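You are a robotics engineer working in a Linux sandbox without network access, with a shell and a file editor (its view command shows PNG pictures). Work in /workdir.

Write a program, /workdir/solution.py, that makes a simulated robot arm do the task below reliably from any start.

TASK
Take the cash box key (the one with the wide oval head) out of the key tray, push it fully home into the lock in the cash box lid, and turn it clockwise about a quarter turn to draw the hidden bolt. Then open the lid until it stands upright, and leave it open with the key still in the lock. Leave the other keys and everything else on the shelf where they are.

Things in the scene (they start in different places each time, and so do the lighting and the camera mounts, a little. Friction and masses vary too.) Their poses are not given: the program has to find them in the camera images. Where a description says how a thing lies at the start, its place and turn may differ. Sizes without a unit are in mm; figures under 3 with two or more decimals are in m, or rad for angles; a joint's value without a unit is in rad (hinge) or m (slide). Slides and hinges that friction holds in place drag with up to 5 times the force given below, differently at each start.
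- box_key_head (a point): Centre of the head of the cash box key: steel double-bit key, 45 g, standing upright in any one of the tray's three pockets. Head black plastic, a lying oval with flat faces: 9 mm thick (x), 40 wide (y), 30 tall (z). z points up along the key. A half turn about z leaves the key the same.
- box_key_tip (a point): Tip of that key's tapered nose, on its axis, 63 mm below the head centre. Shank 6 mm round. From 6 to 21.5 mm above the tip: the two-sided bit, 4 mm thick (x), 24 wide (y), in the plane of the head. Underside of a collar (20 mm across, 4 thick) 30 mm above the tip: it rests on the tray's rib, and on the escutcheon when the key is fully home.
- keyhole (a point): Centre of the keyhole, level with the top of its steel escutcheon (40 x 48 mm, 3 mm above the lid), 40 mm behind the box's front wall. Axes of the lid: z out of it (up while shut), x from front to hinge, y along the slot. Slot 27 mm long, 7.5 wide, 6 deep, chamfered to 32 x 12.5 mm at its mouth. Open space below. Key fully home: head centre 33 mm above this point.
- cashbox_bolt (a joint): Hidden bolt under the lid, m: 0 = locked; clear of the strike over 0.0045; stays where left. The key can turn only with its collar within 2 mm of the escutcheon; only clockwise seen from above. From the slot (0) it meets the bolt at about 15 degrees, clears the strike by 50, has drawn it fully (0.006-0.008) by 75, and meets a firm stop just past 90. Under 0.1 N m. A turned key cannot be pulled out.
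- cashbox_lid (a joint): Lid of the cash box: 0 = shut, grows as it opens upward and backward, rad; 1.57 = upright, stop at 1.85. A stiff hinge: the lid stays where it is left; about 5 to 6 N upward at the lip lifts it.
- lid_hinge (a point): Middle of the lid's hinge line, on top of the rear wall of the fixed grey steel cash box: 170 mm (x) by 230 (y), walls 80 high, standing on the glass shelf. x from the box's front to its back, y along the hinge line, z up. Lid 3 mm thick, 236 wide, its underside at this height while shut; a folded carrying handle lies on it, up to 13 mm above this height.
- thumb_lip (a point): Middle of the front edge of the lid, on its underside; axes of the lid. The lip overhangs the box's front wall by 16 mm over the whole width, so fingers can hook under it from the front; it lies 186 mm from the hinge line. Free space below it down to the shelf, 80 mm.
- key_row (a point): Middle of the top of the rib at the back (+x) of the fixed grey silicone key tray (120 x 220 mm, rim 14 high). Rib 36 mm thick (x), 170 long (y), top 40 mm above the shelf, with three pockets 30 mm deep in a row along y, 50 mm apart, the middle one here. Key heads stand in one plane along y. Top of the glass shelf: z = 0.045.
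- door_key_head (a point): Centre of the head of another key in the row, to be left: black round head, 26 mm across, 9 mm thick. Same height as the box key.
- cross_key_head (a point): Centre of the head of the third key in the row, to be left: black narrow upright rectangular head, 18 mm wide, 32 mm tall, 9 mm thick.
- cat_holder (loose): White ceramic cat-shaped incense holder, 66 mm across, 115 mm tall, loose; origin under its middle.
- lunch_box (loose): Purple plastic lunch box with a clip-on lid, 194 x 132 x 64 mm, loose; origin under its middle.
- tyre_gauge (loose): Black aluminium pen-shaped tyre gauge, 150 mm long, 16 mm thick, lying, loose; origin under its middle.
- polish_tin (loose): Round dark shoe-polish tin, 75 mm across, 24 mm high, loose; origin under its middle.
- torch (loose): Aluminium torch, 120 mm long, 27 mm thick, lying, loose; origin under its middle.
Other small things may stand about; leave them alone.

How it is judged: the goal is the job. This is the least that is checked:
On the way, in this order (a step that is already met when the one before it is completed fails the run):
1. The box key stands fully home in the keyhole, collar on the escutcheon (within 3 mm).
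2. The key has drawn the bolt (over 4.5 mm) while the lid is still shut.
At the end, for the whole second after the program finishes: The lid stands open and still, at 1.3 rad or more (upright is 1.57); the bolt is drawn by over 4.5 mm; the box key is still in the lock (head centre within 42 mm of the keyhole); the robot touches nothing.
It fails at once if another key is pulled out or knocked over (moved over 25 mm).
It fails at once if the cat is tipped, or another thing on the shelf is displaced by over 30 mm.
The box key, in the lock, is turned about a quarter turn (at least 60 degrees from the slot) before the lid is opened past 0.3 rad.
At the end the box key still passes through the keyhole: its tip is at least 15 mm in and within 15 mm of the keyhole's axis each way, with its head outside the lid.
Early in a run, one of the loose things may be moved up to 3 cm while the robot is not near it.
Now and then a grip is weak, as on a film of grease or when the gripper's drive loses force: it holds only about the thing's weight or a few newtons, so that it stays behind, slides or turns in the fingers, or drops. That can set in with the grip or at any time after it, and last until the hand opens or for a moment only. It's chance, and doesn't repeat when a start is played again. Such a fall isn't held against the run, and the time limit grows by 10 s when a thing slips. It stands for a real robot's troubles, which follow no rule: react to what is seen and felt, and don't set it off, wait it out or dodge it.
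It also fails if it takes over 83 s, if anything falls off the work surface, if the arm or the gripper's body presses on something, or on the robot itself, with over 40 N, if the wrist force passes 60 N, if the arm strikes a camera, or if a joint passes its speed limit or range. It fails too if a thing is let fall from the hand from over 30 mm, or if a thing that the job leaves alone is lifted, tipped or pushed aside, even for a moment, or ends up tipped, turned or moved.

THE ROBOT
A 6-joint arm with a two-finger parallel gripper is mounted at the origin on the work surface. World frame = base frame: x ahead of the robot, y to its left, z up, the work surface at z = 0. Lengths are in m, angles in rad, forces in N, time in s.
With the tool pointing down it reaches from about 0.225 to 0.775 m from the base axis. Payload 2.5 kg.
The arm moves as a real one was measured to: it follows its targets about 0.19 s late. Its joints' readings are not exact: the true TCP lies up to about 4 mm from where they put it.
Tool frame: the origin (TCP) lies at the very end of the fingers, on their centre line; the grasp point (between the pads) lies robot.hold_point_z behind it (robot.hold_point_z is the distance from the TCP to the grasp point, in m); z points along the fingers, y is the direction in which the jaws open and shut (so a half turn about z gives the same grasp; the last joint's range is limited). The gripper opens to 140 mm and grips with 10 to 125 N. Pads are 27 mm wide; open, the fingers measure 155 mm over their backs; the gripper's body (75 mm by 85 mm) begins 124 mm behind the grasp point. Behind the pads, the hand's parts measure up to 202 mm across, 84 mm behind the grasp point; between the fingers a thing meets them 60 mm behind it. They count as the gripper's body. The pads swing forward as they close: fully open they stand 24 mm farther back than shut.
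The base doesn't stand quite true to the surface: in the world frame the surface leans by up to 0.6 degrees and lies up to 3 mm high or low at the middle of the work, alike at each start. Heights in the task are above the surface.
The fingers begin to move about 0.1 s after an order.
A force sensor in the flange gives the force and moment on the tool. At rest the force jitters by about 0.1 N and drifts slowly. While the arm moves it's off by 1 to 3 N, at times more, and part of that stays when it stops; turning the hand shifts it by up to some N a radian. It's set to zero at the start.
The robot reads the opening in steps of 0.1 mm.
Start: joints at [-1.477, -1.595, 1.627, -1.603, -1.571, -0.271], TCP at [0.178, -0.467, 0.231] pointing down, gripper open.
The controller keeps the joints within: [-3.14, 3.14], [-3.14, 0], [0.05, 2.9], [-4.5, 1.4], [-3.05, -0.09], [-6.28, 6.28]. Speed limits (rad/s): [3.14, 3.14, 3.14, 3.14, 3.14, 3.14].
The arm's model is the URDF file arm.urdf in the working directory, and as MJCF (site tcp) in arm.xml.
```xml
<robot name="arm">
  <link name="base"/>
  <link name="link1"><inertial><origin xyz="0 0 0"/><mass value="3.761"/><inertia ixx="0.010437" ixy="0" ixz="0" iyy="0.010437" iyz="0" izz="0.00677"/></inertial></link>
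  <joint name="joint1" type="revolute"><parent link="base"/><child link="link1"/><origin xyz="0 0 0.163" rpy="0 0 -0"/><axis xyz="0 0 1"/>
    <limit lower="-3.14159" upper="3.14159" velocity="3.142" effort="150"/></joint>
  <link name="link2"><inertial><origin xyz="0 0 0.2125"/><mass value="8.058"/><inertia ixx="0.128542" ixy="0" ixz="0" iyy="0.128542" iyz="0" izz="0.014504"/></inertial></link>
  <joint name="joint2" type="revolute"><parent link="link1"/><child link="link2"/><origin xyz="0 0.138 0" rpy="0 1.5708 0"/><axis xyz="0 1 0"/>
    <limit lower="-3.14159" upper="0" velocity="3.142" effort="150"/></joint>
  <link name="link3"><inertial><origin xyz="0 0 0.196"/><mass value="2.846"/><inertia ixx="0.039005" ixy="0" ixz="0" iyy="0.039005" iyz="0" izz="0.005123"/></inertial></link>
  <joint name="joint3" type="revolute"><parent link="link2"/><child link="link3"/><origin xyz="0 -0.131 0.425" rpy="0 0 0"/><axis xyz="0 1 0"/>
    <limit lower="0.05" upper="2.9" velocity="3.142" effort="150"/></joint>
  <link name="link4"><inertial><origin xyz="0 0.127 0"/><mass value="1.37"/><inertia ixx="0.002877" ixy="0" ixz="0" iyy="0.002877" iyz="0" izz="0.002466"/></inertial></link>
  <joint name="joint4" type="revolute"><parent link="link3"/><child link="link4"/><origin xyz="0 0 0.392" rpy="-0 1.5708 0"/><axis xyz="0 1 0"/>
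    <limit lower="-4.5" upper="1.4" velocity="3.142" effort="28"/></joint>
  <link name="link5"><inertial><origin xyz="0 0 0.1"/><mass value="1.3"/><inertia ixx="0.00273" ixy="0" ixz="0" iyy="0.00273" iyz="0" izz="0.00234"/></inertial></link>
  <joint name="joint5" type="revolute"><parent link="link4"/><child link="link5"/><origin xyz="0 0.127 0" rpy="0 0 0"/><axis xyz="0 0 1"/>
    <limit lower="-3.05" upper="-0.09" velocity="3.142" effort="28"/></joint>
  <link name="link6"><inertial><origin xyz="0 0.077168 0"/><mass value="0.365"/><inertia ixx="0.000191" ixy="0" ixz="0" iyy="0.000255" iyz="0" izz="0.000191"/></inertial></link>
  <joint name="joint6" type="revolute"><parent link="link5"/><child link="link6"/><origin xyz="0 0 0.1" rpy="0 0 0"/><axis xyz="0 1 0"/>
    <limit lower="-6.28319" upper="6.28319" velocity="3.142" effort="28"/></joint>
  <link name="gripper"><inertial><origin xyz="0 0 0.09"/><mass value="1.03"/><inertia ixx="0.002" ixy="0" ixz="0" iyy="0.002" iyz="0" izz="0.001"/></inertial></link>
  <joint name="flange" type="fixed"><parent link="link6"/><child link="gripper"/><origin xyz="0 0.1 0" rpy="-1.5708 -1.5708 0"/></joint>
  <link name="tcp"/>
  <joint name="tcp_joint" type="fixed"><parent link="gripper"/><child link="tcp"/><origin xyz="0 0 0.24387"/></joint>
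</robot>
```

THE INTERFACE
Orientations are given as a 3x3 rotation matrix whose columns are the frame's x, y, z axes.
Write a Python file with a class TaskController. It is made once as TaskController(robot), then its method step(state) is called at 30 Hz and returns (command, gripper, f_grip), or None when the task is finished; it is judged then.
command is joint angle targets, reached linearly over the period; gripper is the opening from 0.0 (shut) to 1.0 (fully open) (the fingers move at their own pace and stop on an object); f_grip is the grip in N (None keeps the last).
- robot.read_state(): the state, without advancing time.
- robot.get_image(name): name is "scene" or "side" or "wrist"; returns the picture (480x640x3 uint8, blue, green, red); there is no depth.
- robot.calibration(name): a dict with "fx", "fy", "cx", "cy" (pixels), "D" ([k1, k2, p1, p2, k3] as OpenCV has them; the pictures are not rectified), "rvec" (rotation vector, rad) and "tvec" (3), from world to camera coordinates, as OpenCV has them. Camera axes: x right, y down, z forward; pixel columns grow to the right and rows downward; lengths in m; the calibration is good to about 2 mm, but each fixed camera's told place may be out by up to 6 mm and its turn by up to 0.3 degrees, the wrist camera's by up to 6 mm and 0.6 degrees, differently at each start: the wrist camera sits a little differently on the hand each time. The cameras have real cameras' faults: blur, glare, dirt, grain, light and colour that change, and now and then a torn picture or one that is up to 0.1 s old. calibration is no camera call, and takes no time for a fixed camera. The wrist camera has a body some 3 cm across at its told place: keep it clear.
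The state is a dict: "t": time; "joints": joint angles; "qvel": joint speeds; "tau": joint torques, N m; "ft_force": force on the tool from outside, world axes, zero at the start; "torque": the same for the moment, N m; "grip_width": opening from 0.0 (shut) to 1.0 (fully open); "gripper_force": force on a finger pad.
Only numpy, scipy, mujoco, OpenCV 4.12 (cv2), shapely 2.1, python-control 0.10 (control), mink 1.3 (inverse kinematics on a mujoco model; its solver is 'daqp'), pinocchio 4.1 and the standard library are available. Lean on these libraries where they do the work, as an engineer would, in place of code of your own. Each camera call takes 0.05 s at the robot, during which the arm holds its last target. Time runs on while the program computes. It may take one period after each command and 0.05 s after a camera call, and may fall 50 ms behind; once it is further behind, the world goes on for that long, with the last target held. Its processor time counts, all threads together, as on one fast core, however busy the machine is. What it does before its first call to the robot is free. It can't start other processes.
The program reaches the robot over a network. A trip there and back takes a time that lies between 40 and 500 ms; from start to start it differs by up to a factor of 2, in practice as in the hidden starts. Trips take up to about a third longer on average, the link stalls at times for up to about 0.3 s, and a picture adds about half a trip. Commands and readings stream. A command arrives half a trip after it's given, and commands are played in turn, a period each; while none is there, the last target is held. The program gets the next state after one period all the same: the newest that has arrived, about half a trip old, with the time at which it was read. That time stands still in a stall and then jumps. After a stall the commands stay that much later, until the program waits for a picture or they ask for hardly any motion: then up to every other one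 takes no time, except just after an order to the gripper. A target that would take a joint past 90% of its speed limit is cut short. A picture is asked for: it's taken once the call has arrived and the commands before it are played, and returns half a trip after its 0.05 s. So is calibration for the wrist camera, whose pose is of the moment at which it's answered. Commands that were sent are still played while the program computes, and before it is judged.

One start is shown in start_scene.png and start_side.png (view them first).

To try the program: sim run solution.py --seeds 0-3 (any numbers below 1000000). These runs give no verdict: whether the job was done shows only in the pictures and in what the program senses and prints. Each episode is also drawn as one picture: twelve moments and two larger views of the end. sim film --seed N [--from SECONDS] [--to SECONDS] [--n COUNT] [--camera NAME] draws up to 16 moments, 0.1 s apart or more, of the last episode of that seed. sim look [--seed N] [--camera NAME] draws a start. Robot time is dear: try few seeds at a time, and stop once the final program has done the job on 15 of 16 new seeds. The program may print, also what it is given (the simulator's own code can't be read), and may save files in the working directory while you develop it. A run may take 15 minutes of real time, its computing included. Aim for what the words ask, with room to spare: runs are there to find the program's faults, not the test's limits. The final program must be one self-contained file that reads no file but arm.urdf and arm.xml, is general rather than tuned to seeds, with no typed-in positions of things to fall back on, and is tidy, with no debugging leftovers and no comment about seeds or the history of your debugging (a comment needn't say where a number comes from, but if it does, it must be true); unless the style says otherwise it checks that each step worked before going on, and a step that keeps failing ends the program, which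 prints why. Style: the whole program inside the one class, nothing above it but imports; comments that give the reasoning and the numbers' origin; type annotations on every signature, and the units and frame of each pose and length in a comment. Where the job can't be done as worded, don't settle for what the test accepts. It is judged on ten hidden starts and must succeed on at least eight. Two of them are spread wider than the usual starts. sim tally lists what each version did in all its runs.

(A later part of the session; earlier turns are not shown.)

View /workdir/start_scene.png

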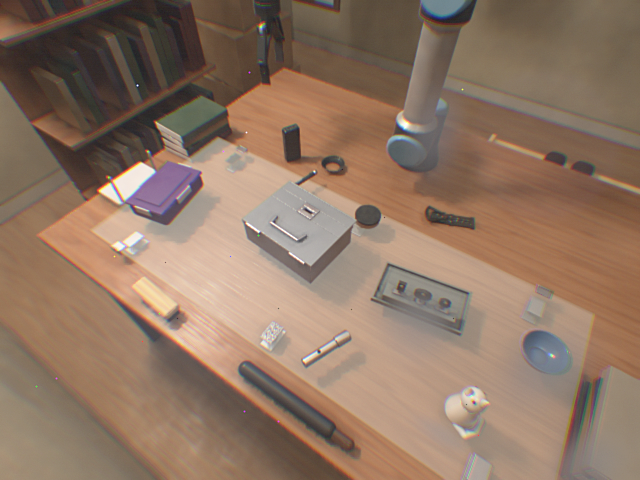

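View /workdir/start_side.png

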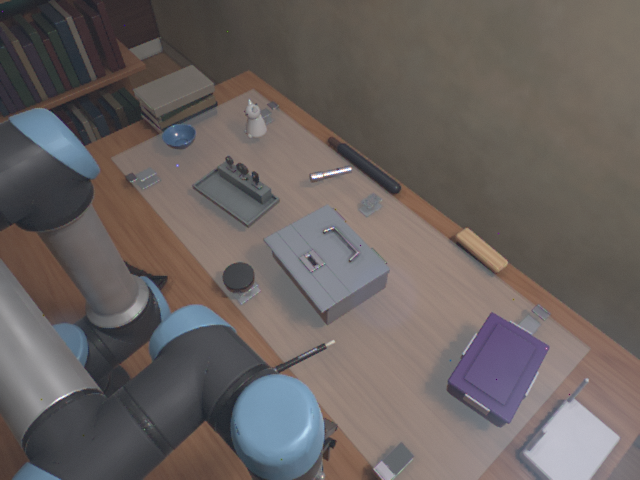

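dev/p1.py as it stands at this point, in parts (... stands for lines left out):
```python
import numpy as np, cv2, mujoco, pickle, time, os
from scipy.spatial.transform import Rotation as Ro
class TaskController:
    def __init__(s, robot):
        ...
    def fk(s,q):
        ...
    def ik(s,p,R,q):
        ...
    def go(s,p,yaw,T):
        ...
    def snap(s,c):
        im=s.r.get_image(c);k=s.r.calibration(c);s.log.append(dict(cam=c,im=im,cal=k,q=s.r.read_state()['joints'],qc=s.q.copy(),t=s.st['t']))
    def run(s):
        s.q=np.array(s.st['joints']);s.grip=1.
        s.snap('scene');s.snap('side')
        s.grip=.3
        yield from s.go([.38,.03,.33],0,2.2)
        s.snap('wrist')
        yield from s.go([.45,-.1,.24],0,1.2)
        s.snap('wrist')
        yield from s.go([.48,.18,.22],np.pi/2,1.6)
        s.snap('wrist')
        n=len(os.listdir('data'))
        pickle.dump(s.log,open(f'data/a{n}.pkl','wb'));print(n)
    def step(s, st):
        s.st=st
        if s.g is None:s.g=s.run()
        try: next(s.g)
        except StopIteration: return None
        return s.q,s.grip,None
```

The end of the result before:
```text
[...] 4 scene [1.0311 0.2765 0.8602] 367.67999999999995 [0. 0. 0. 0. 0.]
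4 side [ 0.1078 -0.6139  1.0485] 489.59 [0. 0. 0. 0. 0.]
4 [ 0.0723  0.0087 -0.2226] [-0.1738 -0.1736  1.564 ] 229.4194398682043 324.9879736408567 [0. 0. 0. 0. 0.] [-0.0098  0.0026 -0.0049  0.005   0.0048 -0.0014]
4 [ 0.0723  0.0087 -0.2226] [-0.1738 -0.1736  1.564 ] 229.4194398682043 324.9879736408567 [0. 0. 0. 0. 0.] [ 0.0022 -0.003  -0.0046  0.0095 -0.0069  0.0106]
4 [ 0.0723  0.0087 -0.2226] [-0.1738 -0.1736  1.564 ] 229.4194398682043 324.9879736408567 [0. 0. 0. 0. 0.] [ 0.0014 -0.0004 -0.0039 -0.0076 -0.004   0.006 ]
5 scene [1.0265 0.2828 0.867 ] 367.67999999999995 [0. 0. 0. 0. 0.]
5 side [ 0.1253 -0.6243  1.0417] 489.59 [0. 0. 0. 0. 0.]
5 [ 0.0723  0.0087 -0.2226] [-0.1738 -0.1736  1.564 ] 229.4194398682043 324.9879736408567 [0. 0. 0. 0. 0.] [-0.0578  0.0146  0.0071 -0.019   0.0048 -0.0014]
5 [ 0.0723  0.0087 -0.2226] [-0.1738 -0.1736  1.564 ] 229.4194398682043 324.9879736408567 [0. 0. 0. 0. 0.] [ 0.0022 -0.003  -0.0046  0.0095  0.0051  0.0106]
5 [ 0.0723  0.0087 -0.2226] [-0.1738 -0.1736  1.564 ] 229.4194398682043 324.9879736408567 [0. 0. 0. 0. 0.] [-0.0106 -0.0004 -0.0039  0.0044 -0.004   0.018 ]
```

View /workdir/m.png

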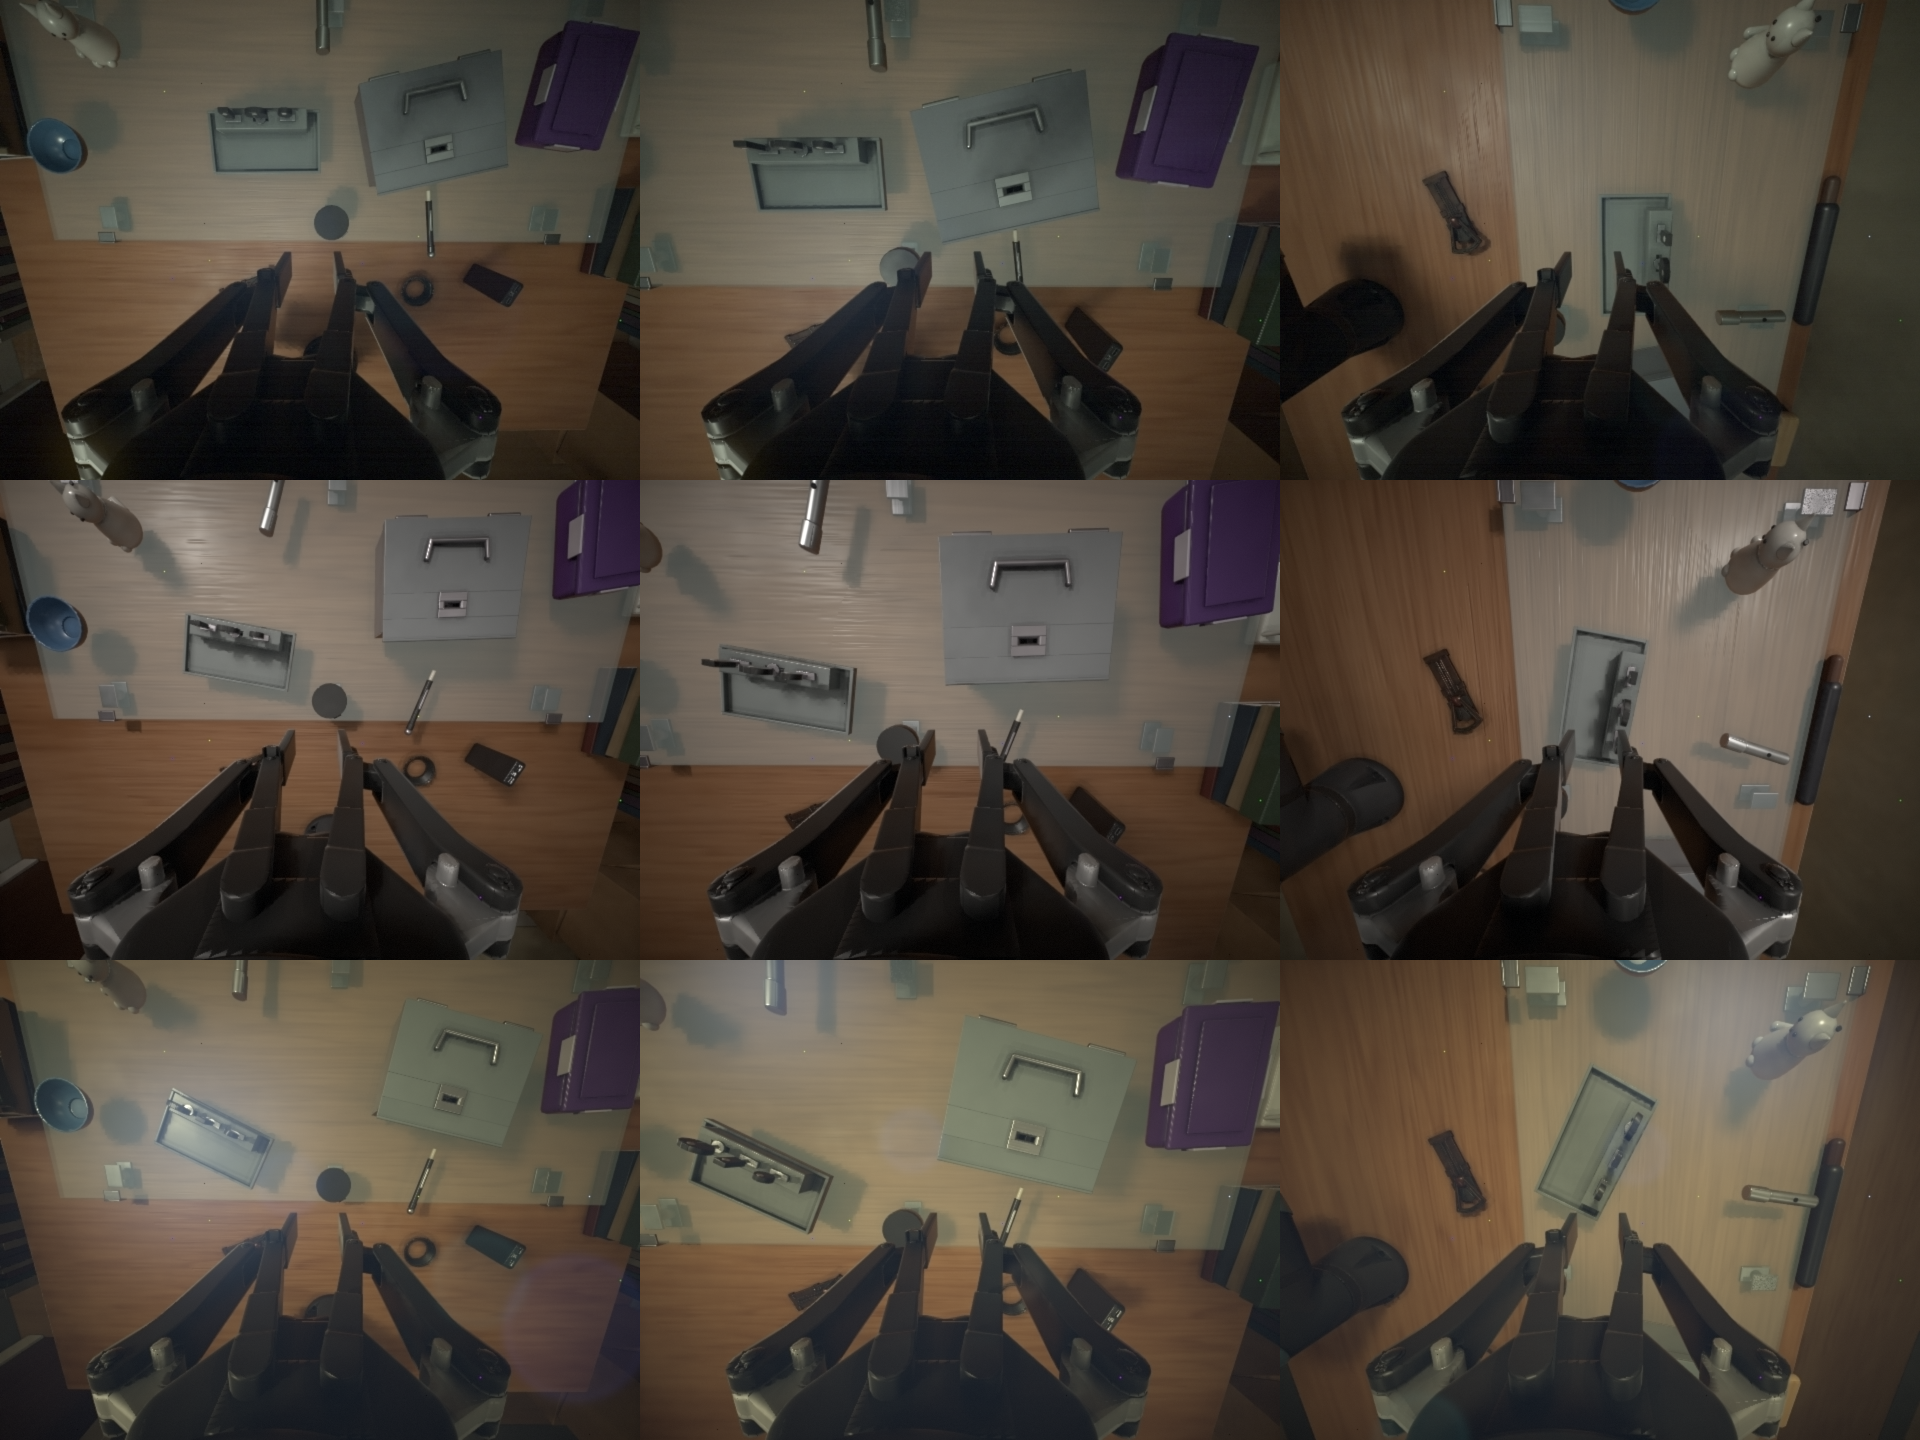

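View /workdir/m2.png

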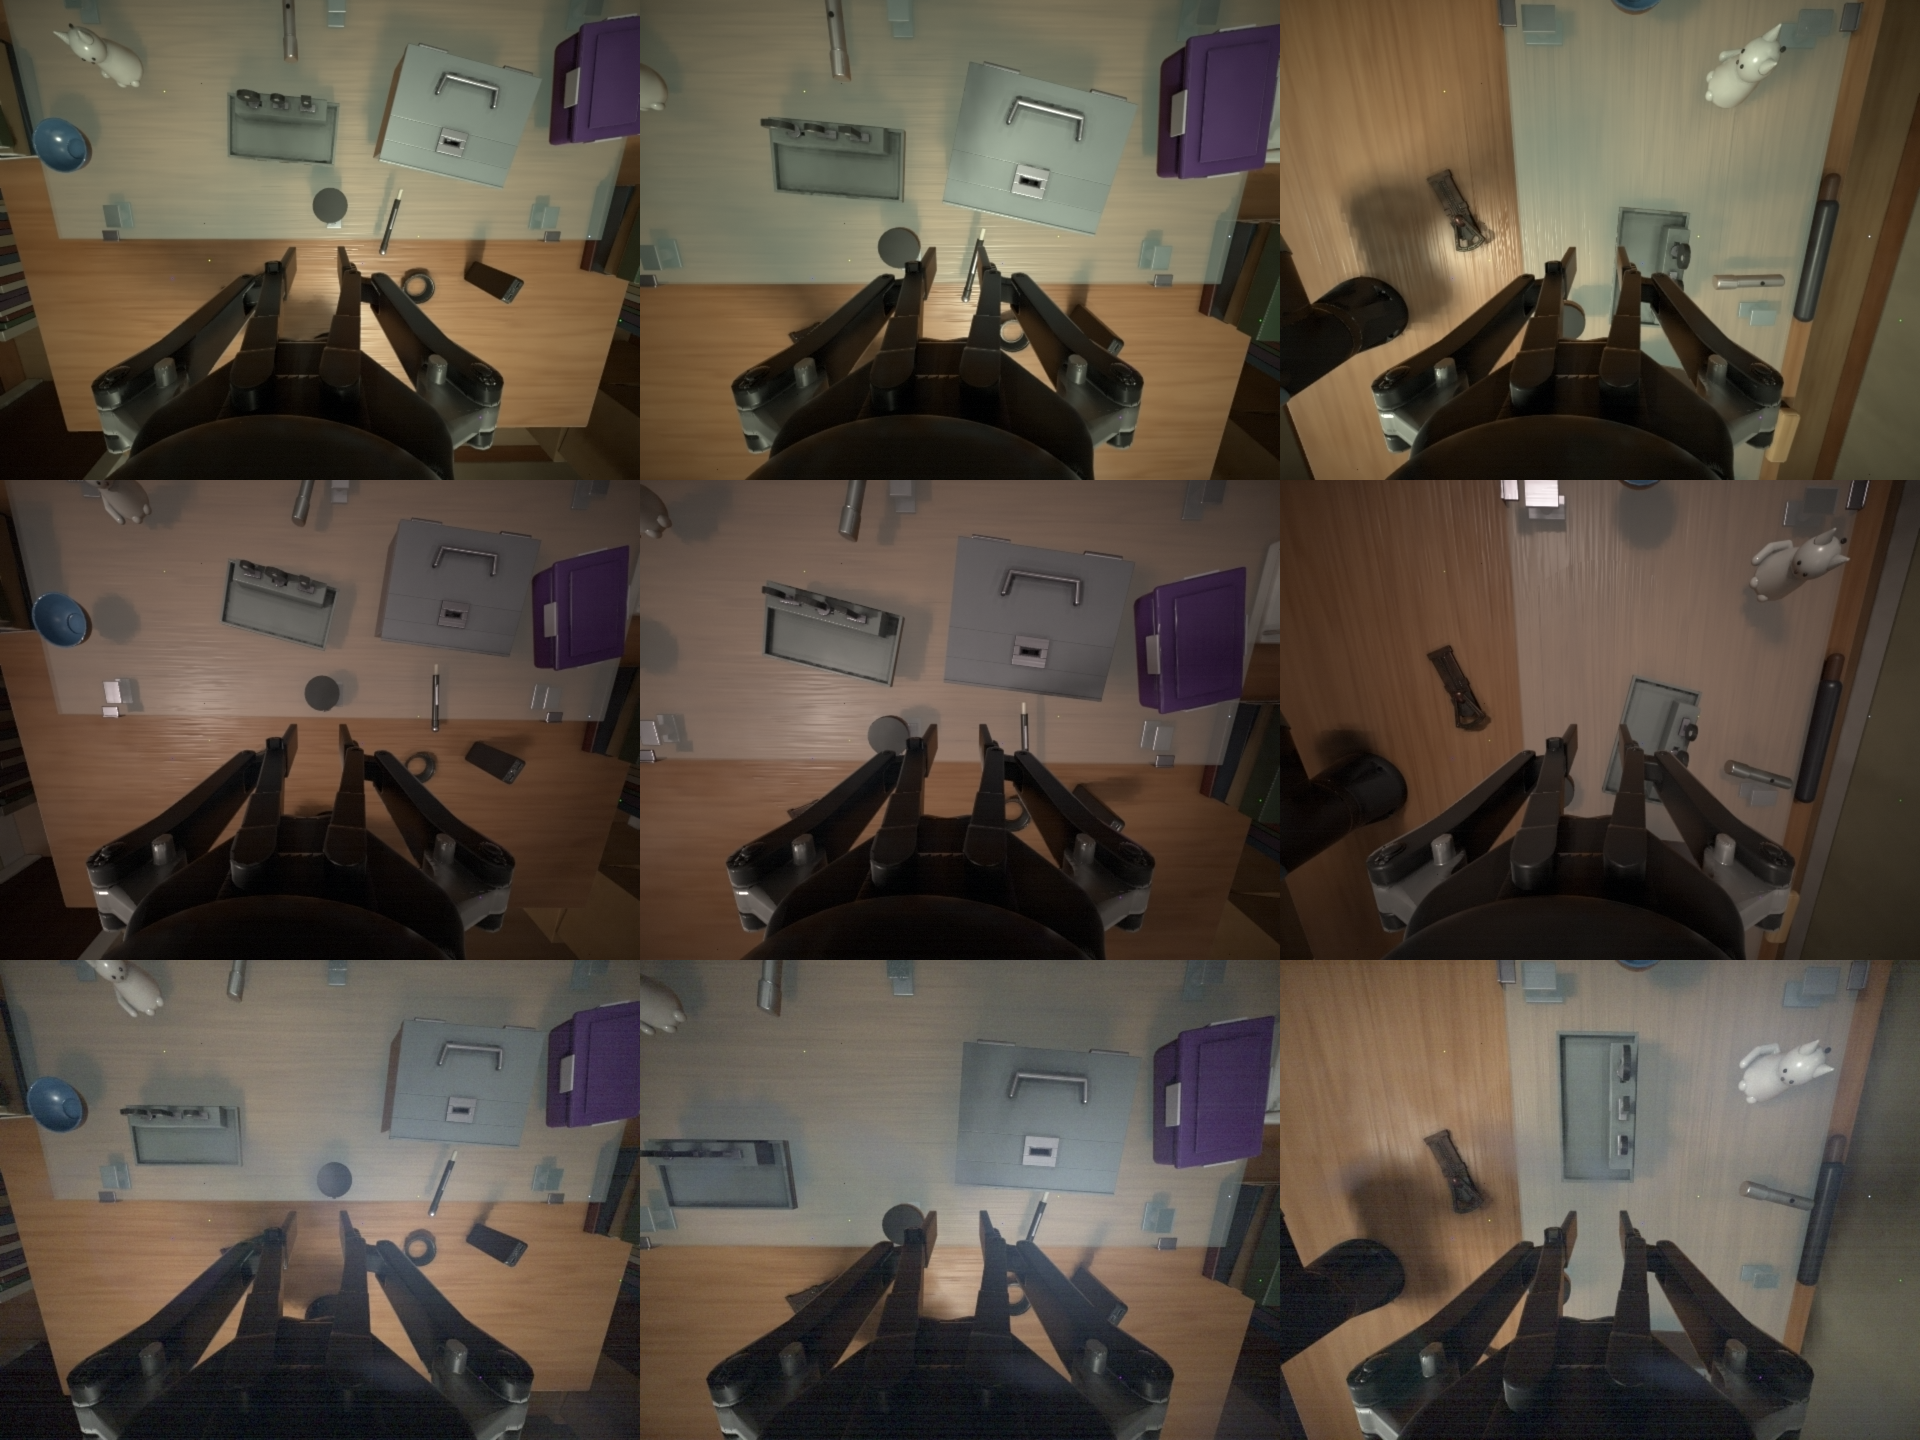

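```bash
cd /workdir; cat > dev/c.py <<'E'
import pickle,cv2,numpy as np,time
np.set_printoptions(precision=4,suppress=True)
def Pm(k):
    K=np.array([[k['fx'],0,k['cx']],[0,k['fy'],k['cy']],[0,0,1]])
    return K@np.c_[cv2.Rodrigues(np.array(k['rvec'],float))[0],k['tvec']]
def rect(im,P,o,yaw,res,n):
    c,s=np.cos(yaw),np.sin(yaw)
    A=np.array([[c*res,-s*res,o[0]],[s*res,c*res,o[1]],[0,0,o[2]],[0,0,1]])
    return cv2.warpPerspective(im,P@A,n,flags=cv2.INTER_LINEAR|cv2.WARP_INVERSE_MAP)
def box(x0,x1,y0,y1,z,st):
    o=[]
    for x in(x0,x1):o+=[(x,y,0) for y in np.arange(y0+st/2,y1,st)]
    for y in(y0,y1):o+=[(x,y,1) for x in np.arange(x0+st/2,x1,st)]
    return np.array(o)
def search(views,z,pts):
    res=.003;o=np.array([.15,-.6,z]);n=(240,400)
    G=[]
    for im,P in views:
        f=np.log(cv2.GaussianBlur(im,(0,0),.8).astype(np.float32)+12)
        r=rect(f,P,o,0,res,n)
        gx=cv2.Sobel(r,-1,1,0)/8;gy=cv2.Sobel(r,-1,0,1)/8
        a=(gx*gx).sum(2);b=(gy*gy).sum(2);c=(gx*gy).sum(2)
        w=1/(a+b+.03**2)
        G.append(np.dstack([(a-b)*w,2*c*w]))
    G=cv2.GaussianBlur(sum(G)/len(G),(0,0),.8)
    out=[]
    for yaw in np.radians(np.arange(-60,61,2.)):
        c,s=np.cos(yaw),np.sin(yaw)
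        E=G[...,0]*np.cos(2*yaw)+G[...,1]*np.sin(2*yaw);E=np.pad(E.astype(np.float32),60)
        u=np.rint((pts[:,0]*c-pts[:,1]*s)/res).astype(int)+60;v=np.rint((pts[:,0]*s+pts[:,1]*c)/res).astype(int)+60
        S=np.zeros(n[::-1],np.float32)
        for a,b,k in zip(u,v,pts[:,2]):
            if k:S-=E[b:b+n[1],a:a+n[0]]
            else:S+=E[b:b+n[1],a:a+n[0]]
        out.append(S/len(pts))
    out=np.array(out);i,v,u=np.unravel_index(out.argmax(),out.shape);best=out.max()
    out[:,max(v-10,0):v+10,max(u-10,0):u+10]=0
    return np.array([o[0]+u*res,o[1]+v*res,z,np.radians(-60+2*i)]),best,out.max()
if __name__=='__main__':
  B=np.vstack([box(-.056,.130,-.118,.118,0,.015),box(-.02,.02,-.024,.024,0,.007),box(-.005,.005,-.015,.015,0,.007)])
  T=box(-.06,.06,-.11,.11,0,.01)
  rows=[]
  for i in range(6):
    L=pickle.load(open(f'data/a{i}.pkl','rb'));V=[(l['im'],Pm(l['cal'])) for l in L]
    t=time.time();b=search(V[:3],.129,B);tr=search(V[:3],.059,T);print(b,tr,time.time()-t)
    print('   fixed only',search(V[:2],.129,B),search(V[:2],.059,T))
    row=[]
    for (p,_,_),v,z in((b,3,.131),(tr,2,.085),(tr,0,.085),(tr,1,.085)):
        c,s=np.cos(p[3]),np.sin(p[3]);d=(-.08,-.15) if v==3 else(-.11,-.15)
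        o=[p[0]+c*d[0]-s*d[1],p[1]+s*d[0]+c*d[1],z]
        row.append(rect(*V[v],o,p[3],.0007,(330,430)))
    rows.append(np.hstack(row))
  cv2.imwrite('m.png',np.vstack(rows[:3]))
E
python dev/c.py
```

View /workdir/m.png

```text
(array([ 0.525 , -0.18  ,  0.129 ,  0.2443]), np.float32(0.43059713), np.float32(0.21138407)) (array([0.549 , 0.138 , 0.059 , 0.0349]), np.float32(0.58141845), np.float32(0.3401002)) 0.30266523361206055
   fixed only (array([ 0.525 , -0.183 ,  0.129 ,  0.2443]), np.float32(0.49630812), np.float32(0.2432323)) (array([0.552 , 0.138 , 0.059 , 0.0349]), np.float32(0.61153615), np.float32(0.39801538))
(array([ 0.564 , -0.195 ,  0.129 ,  0.0349]), np.float32(0.5413971), np.float32(0.2570465)) (array([ 0.486 ,  0.198 ,  0.059 , -0.1745]), np.float32(0.6463494), np.float32(0.34362268)) 0.2936978340148926
   fixed only (array([ 0.564 , -0.195 ,  0.129 ,  0.0349]), np.float32(0.63174975), np.float32(0.26292762)) (array([ 0.489 ,  0.198 ,  0.059 , -0.1745]), np.float32(0.70361334), np.float32(0.42504424))
(array([ 0.549 , -0.186 ,  0.129 , -0.2094]), np.float32(0.4169867), np.float32(0.20686191)) (array([ 0.471 ,  0.258 ,  0.059 , -0.4538]), np.float32(0.6128136), np.float32(0.35030934)) 0.3077967166900635
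   fixed only (array([ 0.549 , -0.183 ,  0.129 , -0.2094]), np.float32(0.61068803), np.float32(0.26268703)) (array([ 0.477 ,  0.264 ,  0.059 , -0.4538]), np.float32(0.66527605), np.float32(0.42442572))
(array([ 0.528 , -0.201 ,  0.129 , -0.2094]), np.float32(0.55861473), np.float32(0.26427323)) (array([ 0.567 ,  0.108 ,  0.059 , -0.1047]), np.float32(0.65937424), np.float32(0.33368263)) 0.27986741065979004
   fixed only (array([ 0.528 , -0.204 ,  0.129 , -0.2094]), np.float32(0.5920878), np.float32(0.27874964)) (array([ 0.567 ,  0.108 ,  0.059 , -0.1047]), np.float32(0.63178), np.float32(0.34334868))
(array([ 0.543 , -0.198 ,  0.129 , -0.1047]), np.float32(0.5444286), np.float32(0.23935774)) (array([ 0.573 ,  0.117 ,  0.059 , -0.2443]), np.float32(0.66773814), np.float32(0.38554147)) 0.2850837707519531
   fixed only (array([ 0.543 , -0.198 ,  0.129 , -0.1047]), np.float32(0.531419), np.float32(0.26289693)) (array([ 0.573 ,  0.12  ,  0.059 , -0.2443]), np.float32(0.6643493), np.float32(0.34704578))
(array([ 0.525 , -0.213 ,  0.129 , -0.0698]), np.float32(0.50064975), np.float32(0.23790446)) (array([0.48  , 0.315 , 0.059 , 0.0349]), np.float32(0.59412867), np.float32(0.33930263)) 0.29189252853393555
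   fixed only (array([ 0.525 , -0.21  ,  0.129 , -0.0698]), np.float32(0.578273), np.float32(0.27267724)) (array([0.48  , 0.315 , 0.059 , 0.0349]), np.float32(0.61749935), np.float32(0.3834855))
```

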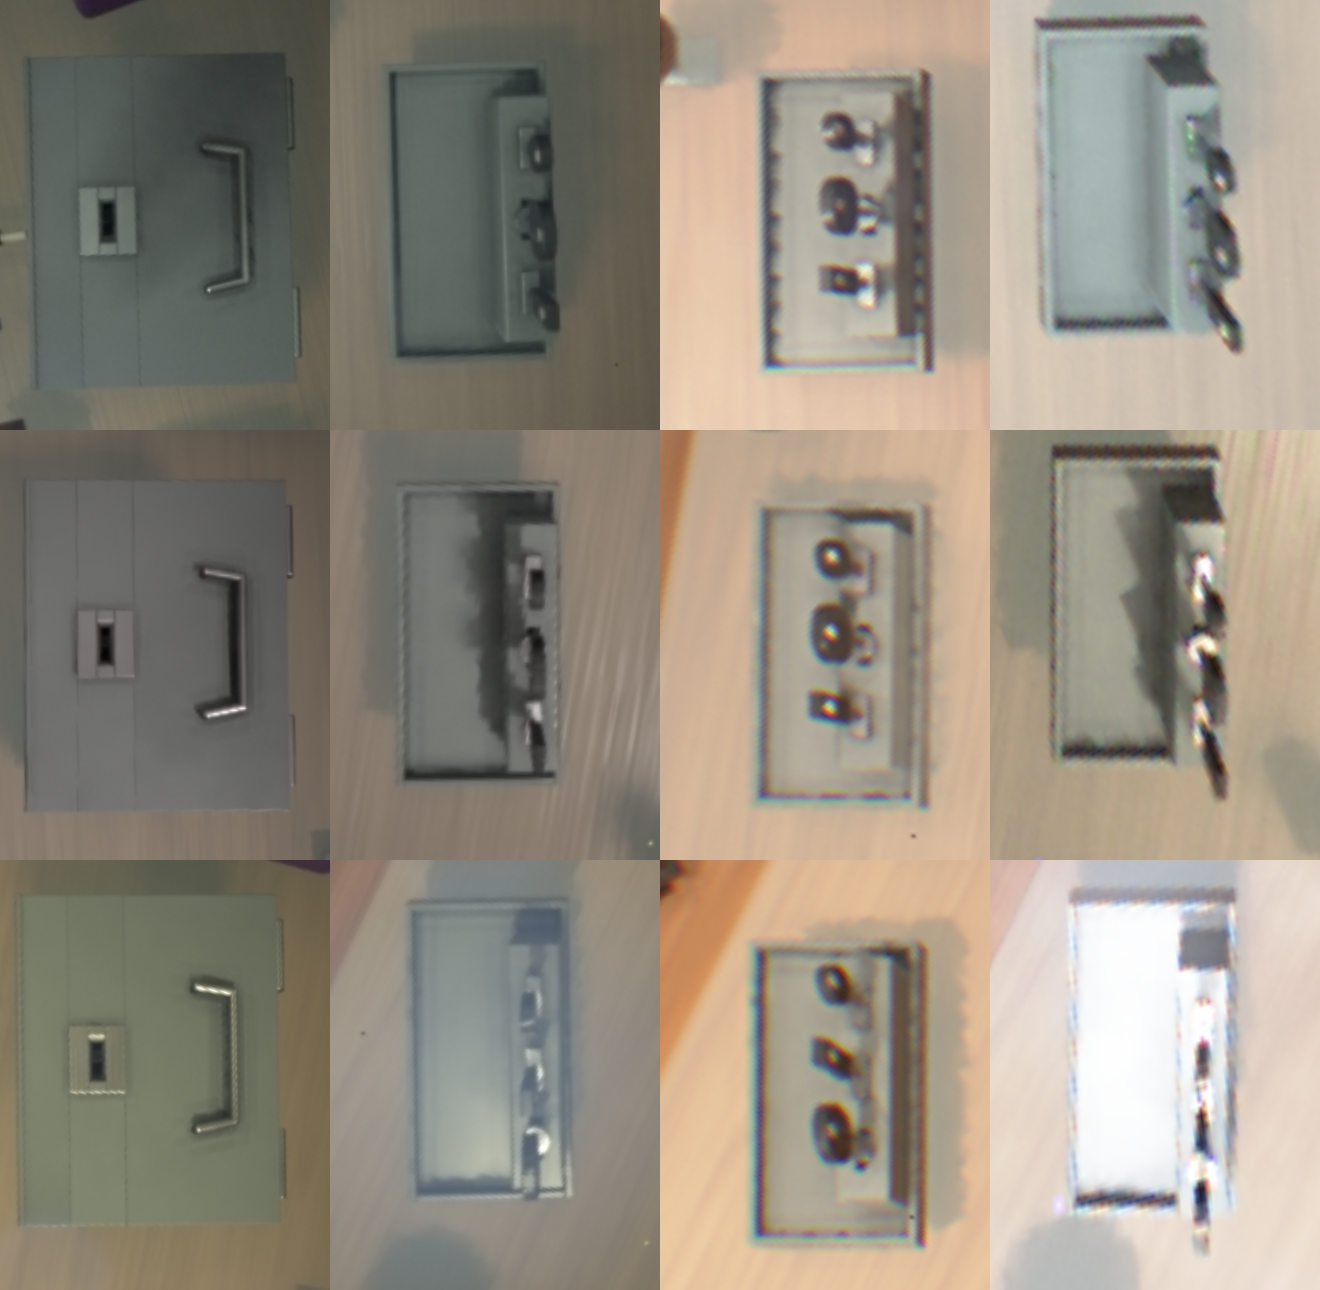

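```bash
cd /workdir; python - <<'E'
src=open('dev/p1.py').read()
c=open('dev/c.py').read().split("if __name__")[0]
a=src.index('    def run(s):');b=src.index('    def step(')
run='''    def run(s):
        s.q=np.array(s.st['joints']);s.grip=1.
        s.snap('scene');s.snap('side')
        V=[(l['im'],Pm(l['cal'])) for l in s.log]
        B=np.vstack([box(-.056,.130,-.118,.118,0,.015),box(-.02,.02,-.024,.024,0,.007),box(-.005,.005,-.015,.015,0,.007)])
        b=search(V,.129,B)[0];t=search(V,.059,box(-.06,.06,-.11,.11,0,.01))[0]
        s.grip=.55
        yield from s.go([b[0],b[1],.2],b[3]-np.pi/2,1.8)
        yield from s.go([b[0],b[1],.16],b[3]-np.pi/2,.5)
        s.snap('wrist')
        yield from s.go([b[0],b[1],.16],b[3],1.2)
        s.snap('wrist')
        yield from s.go([b[0],b[1],.16],b[3]+np.pi/2,1.2)
        s.snap('wrist')
        ex=np.array([np.cos(t[3]),np.sin(t[3]),0]);ey=np.array([-ex[1],ex[0],0]);r=t[:3]*[1,1,0]+.035*ex
        yield from s.go(r-.14*ex-.08*ey+[0,0,.16],t[3]+np.pi/2,1.5)
        s.snap('wrist')
        s.grip=.4
        yield from s.go(r+[0,0,.15],t[3]+np.pi/2,1.)
        s.snap('wrist')
        n=int(b[0]*1e3)*1000+int(t[1]*1e3)
        pickle.dump((s.log,b,t),open(f'data/b{n}.pkl','wb'));print(n)
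'''
open('dev/p2.py','w').write(c+src[:a]+run+src[b:])
E
sim run dev/p2.py --seeds 2,5,7,8 ; cat > dev/v2.py <<'E'
import pickle,cv2,numpy as np,glob
rows=[];r2=[]
for f in sorted(glob.glob('data/b*.pkl')):
    L,b,t=pickle.load(open(f,'rb'))
    rows.append(np.hstack([L[i]['im'] for i in(2,3,4)]))
    r2.append(np.hstack([cv2.resize(cv2.convertScaleAbs(i,alpha=1.6),None,fx=3,fy=3,interpolation=cv2.INTER_CUBIC) for i in (L[5]['im'][90:290,340:520],L[6]['im'][170:370,230:410],L[4]['im'][170:370,230:410])]))
cv2.imwrite('m.png',np.vstack(rows));cv2.imwrite('m2.png',np.vstack(r2[:3]))
E
python dev/v2.py
```

View /workdir/m.png

View /workdir/m2.png

```text
seed 2: ran (13.83 s, 0.28 s of it while the program computed)
  peaks (forces smoothed over 0.04 s; joint_speed as a share of its limit): {'wrist_N': 2.51, 'joint_speed': 0.73}
  printed:
    549264
seed 5: ran (15.01 s, 0.3 s of it while the program computed)
  peaks (forces smoothed over 0.04 s; joint_speed as a share of its limit): {'wrist_N': 1.43, 'joint_speed': 0.73}
  printed:
    543120
seed 7: ran (14.18 s, 0.29 s of it while the program computed)
  peaks (forces smoothed over 0.04 s; joint_speed as a share of its limit): {'wrist_N': 1.9, 'joint_speed': 0.73}
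  printed:
    570240
seed 8: ran (13.75 s, 0.33 s of it while the program computed)
  peaks (forces smoothed over 0.04 s; joint_speed as a share of its limit): {'wrist_N': 2.23, 'joint_speed': 0.73}
  printed:
    546162
seed 2 drawn, picture: /workdir/pics/film_11_2.png
seed 5 drawn, picture: /workdir/pics/film_11_5.png
seed 7 drawn, picture: /workdir/pics/film_11_7.png
seed 8 drawn, picture: /workdir/pics/film_11_8.png
4 run
```

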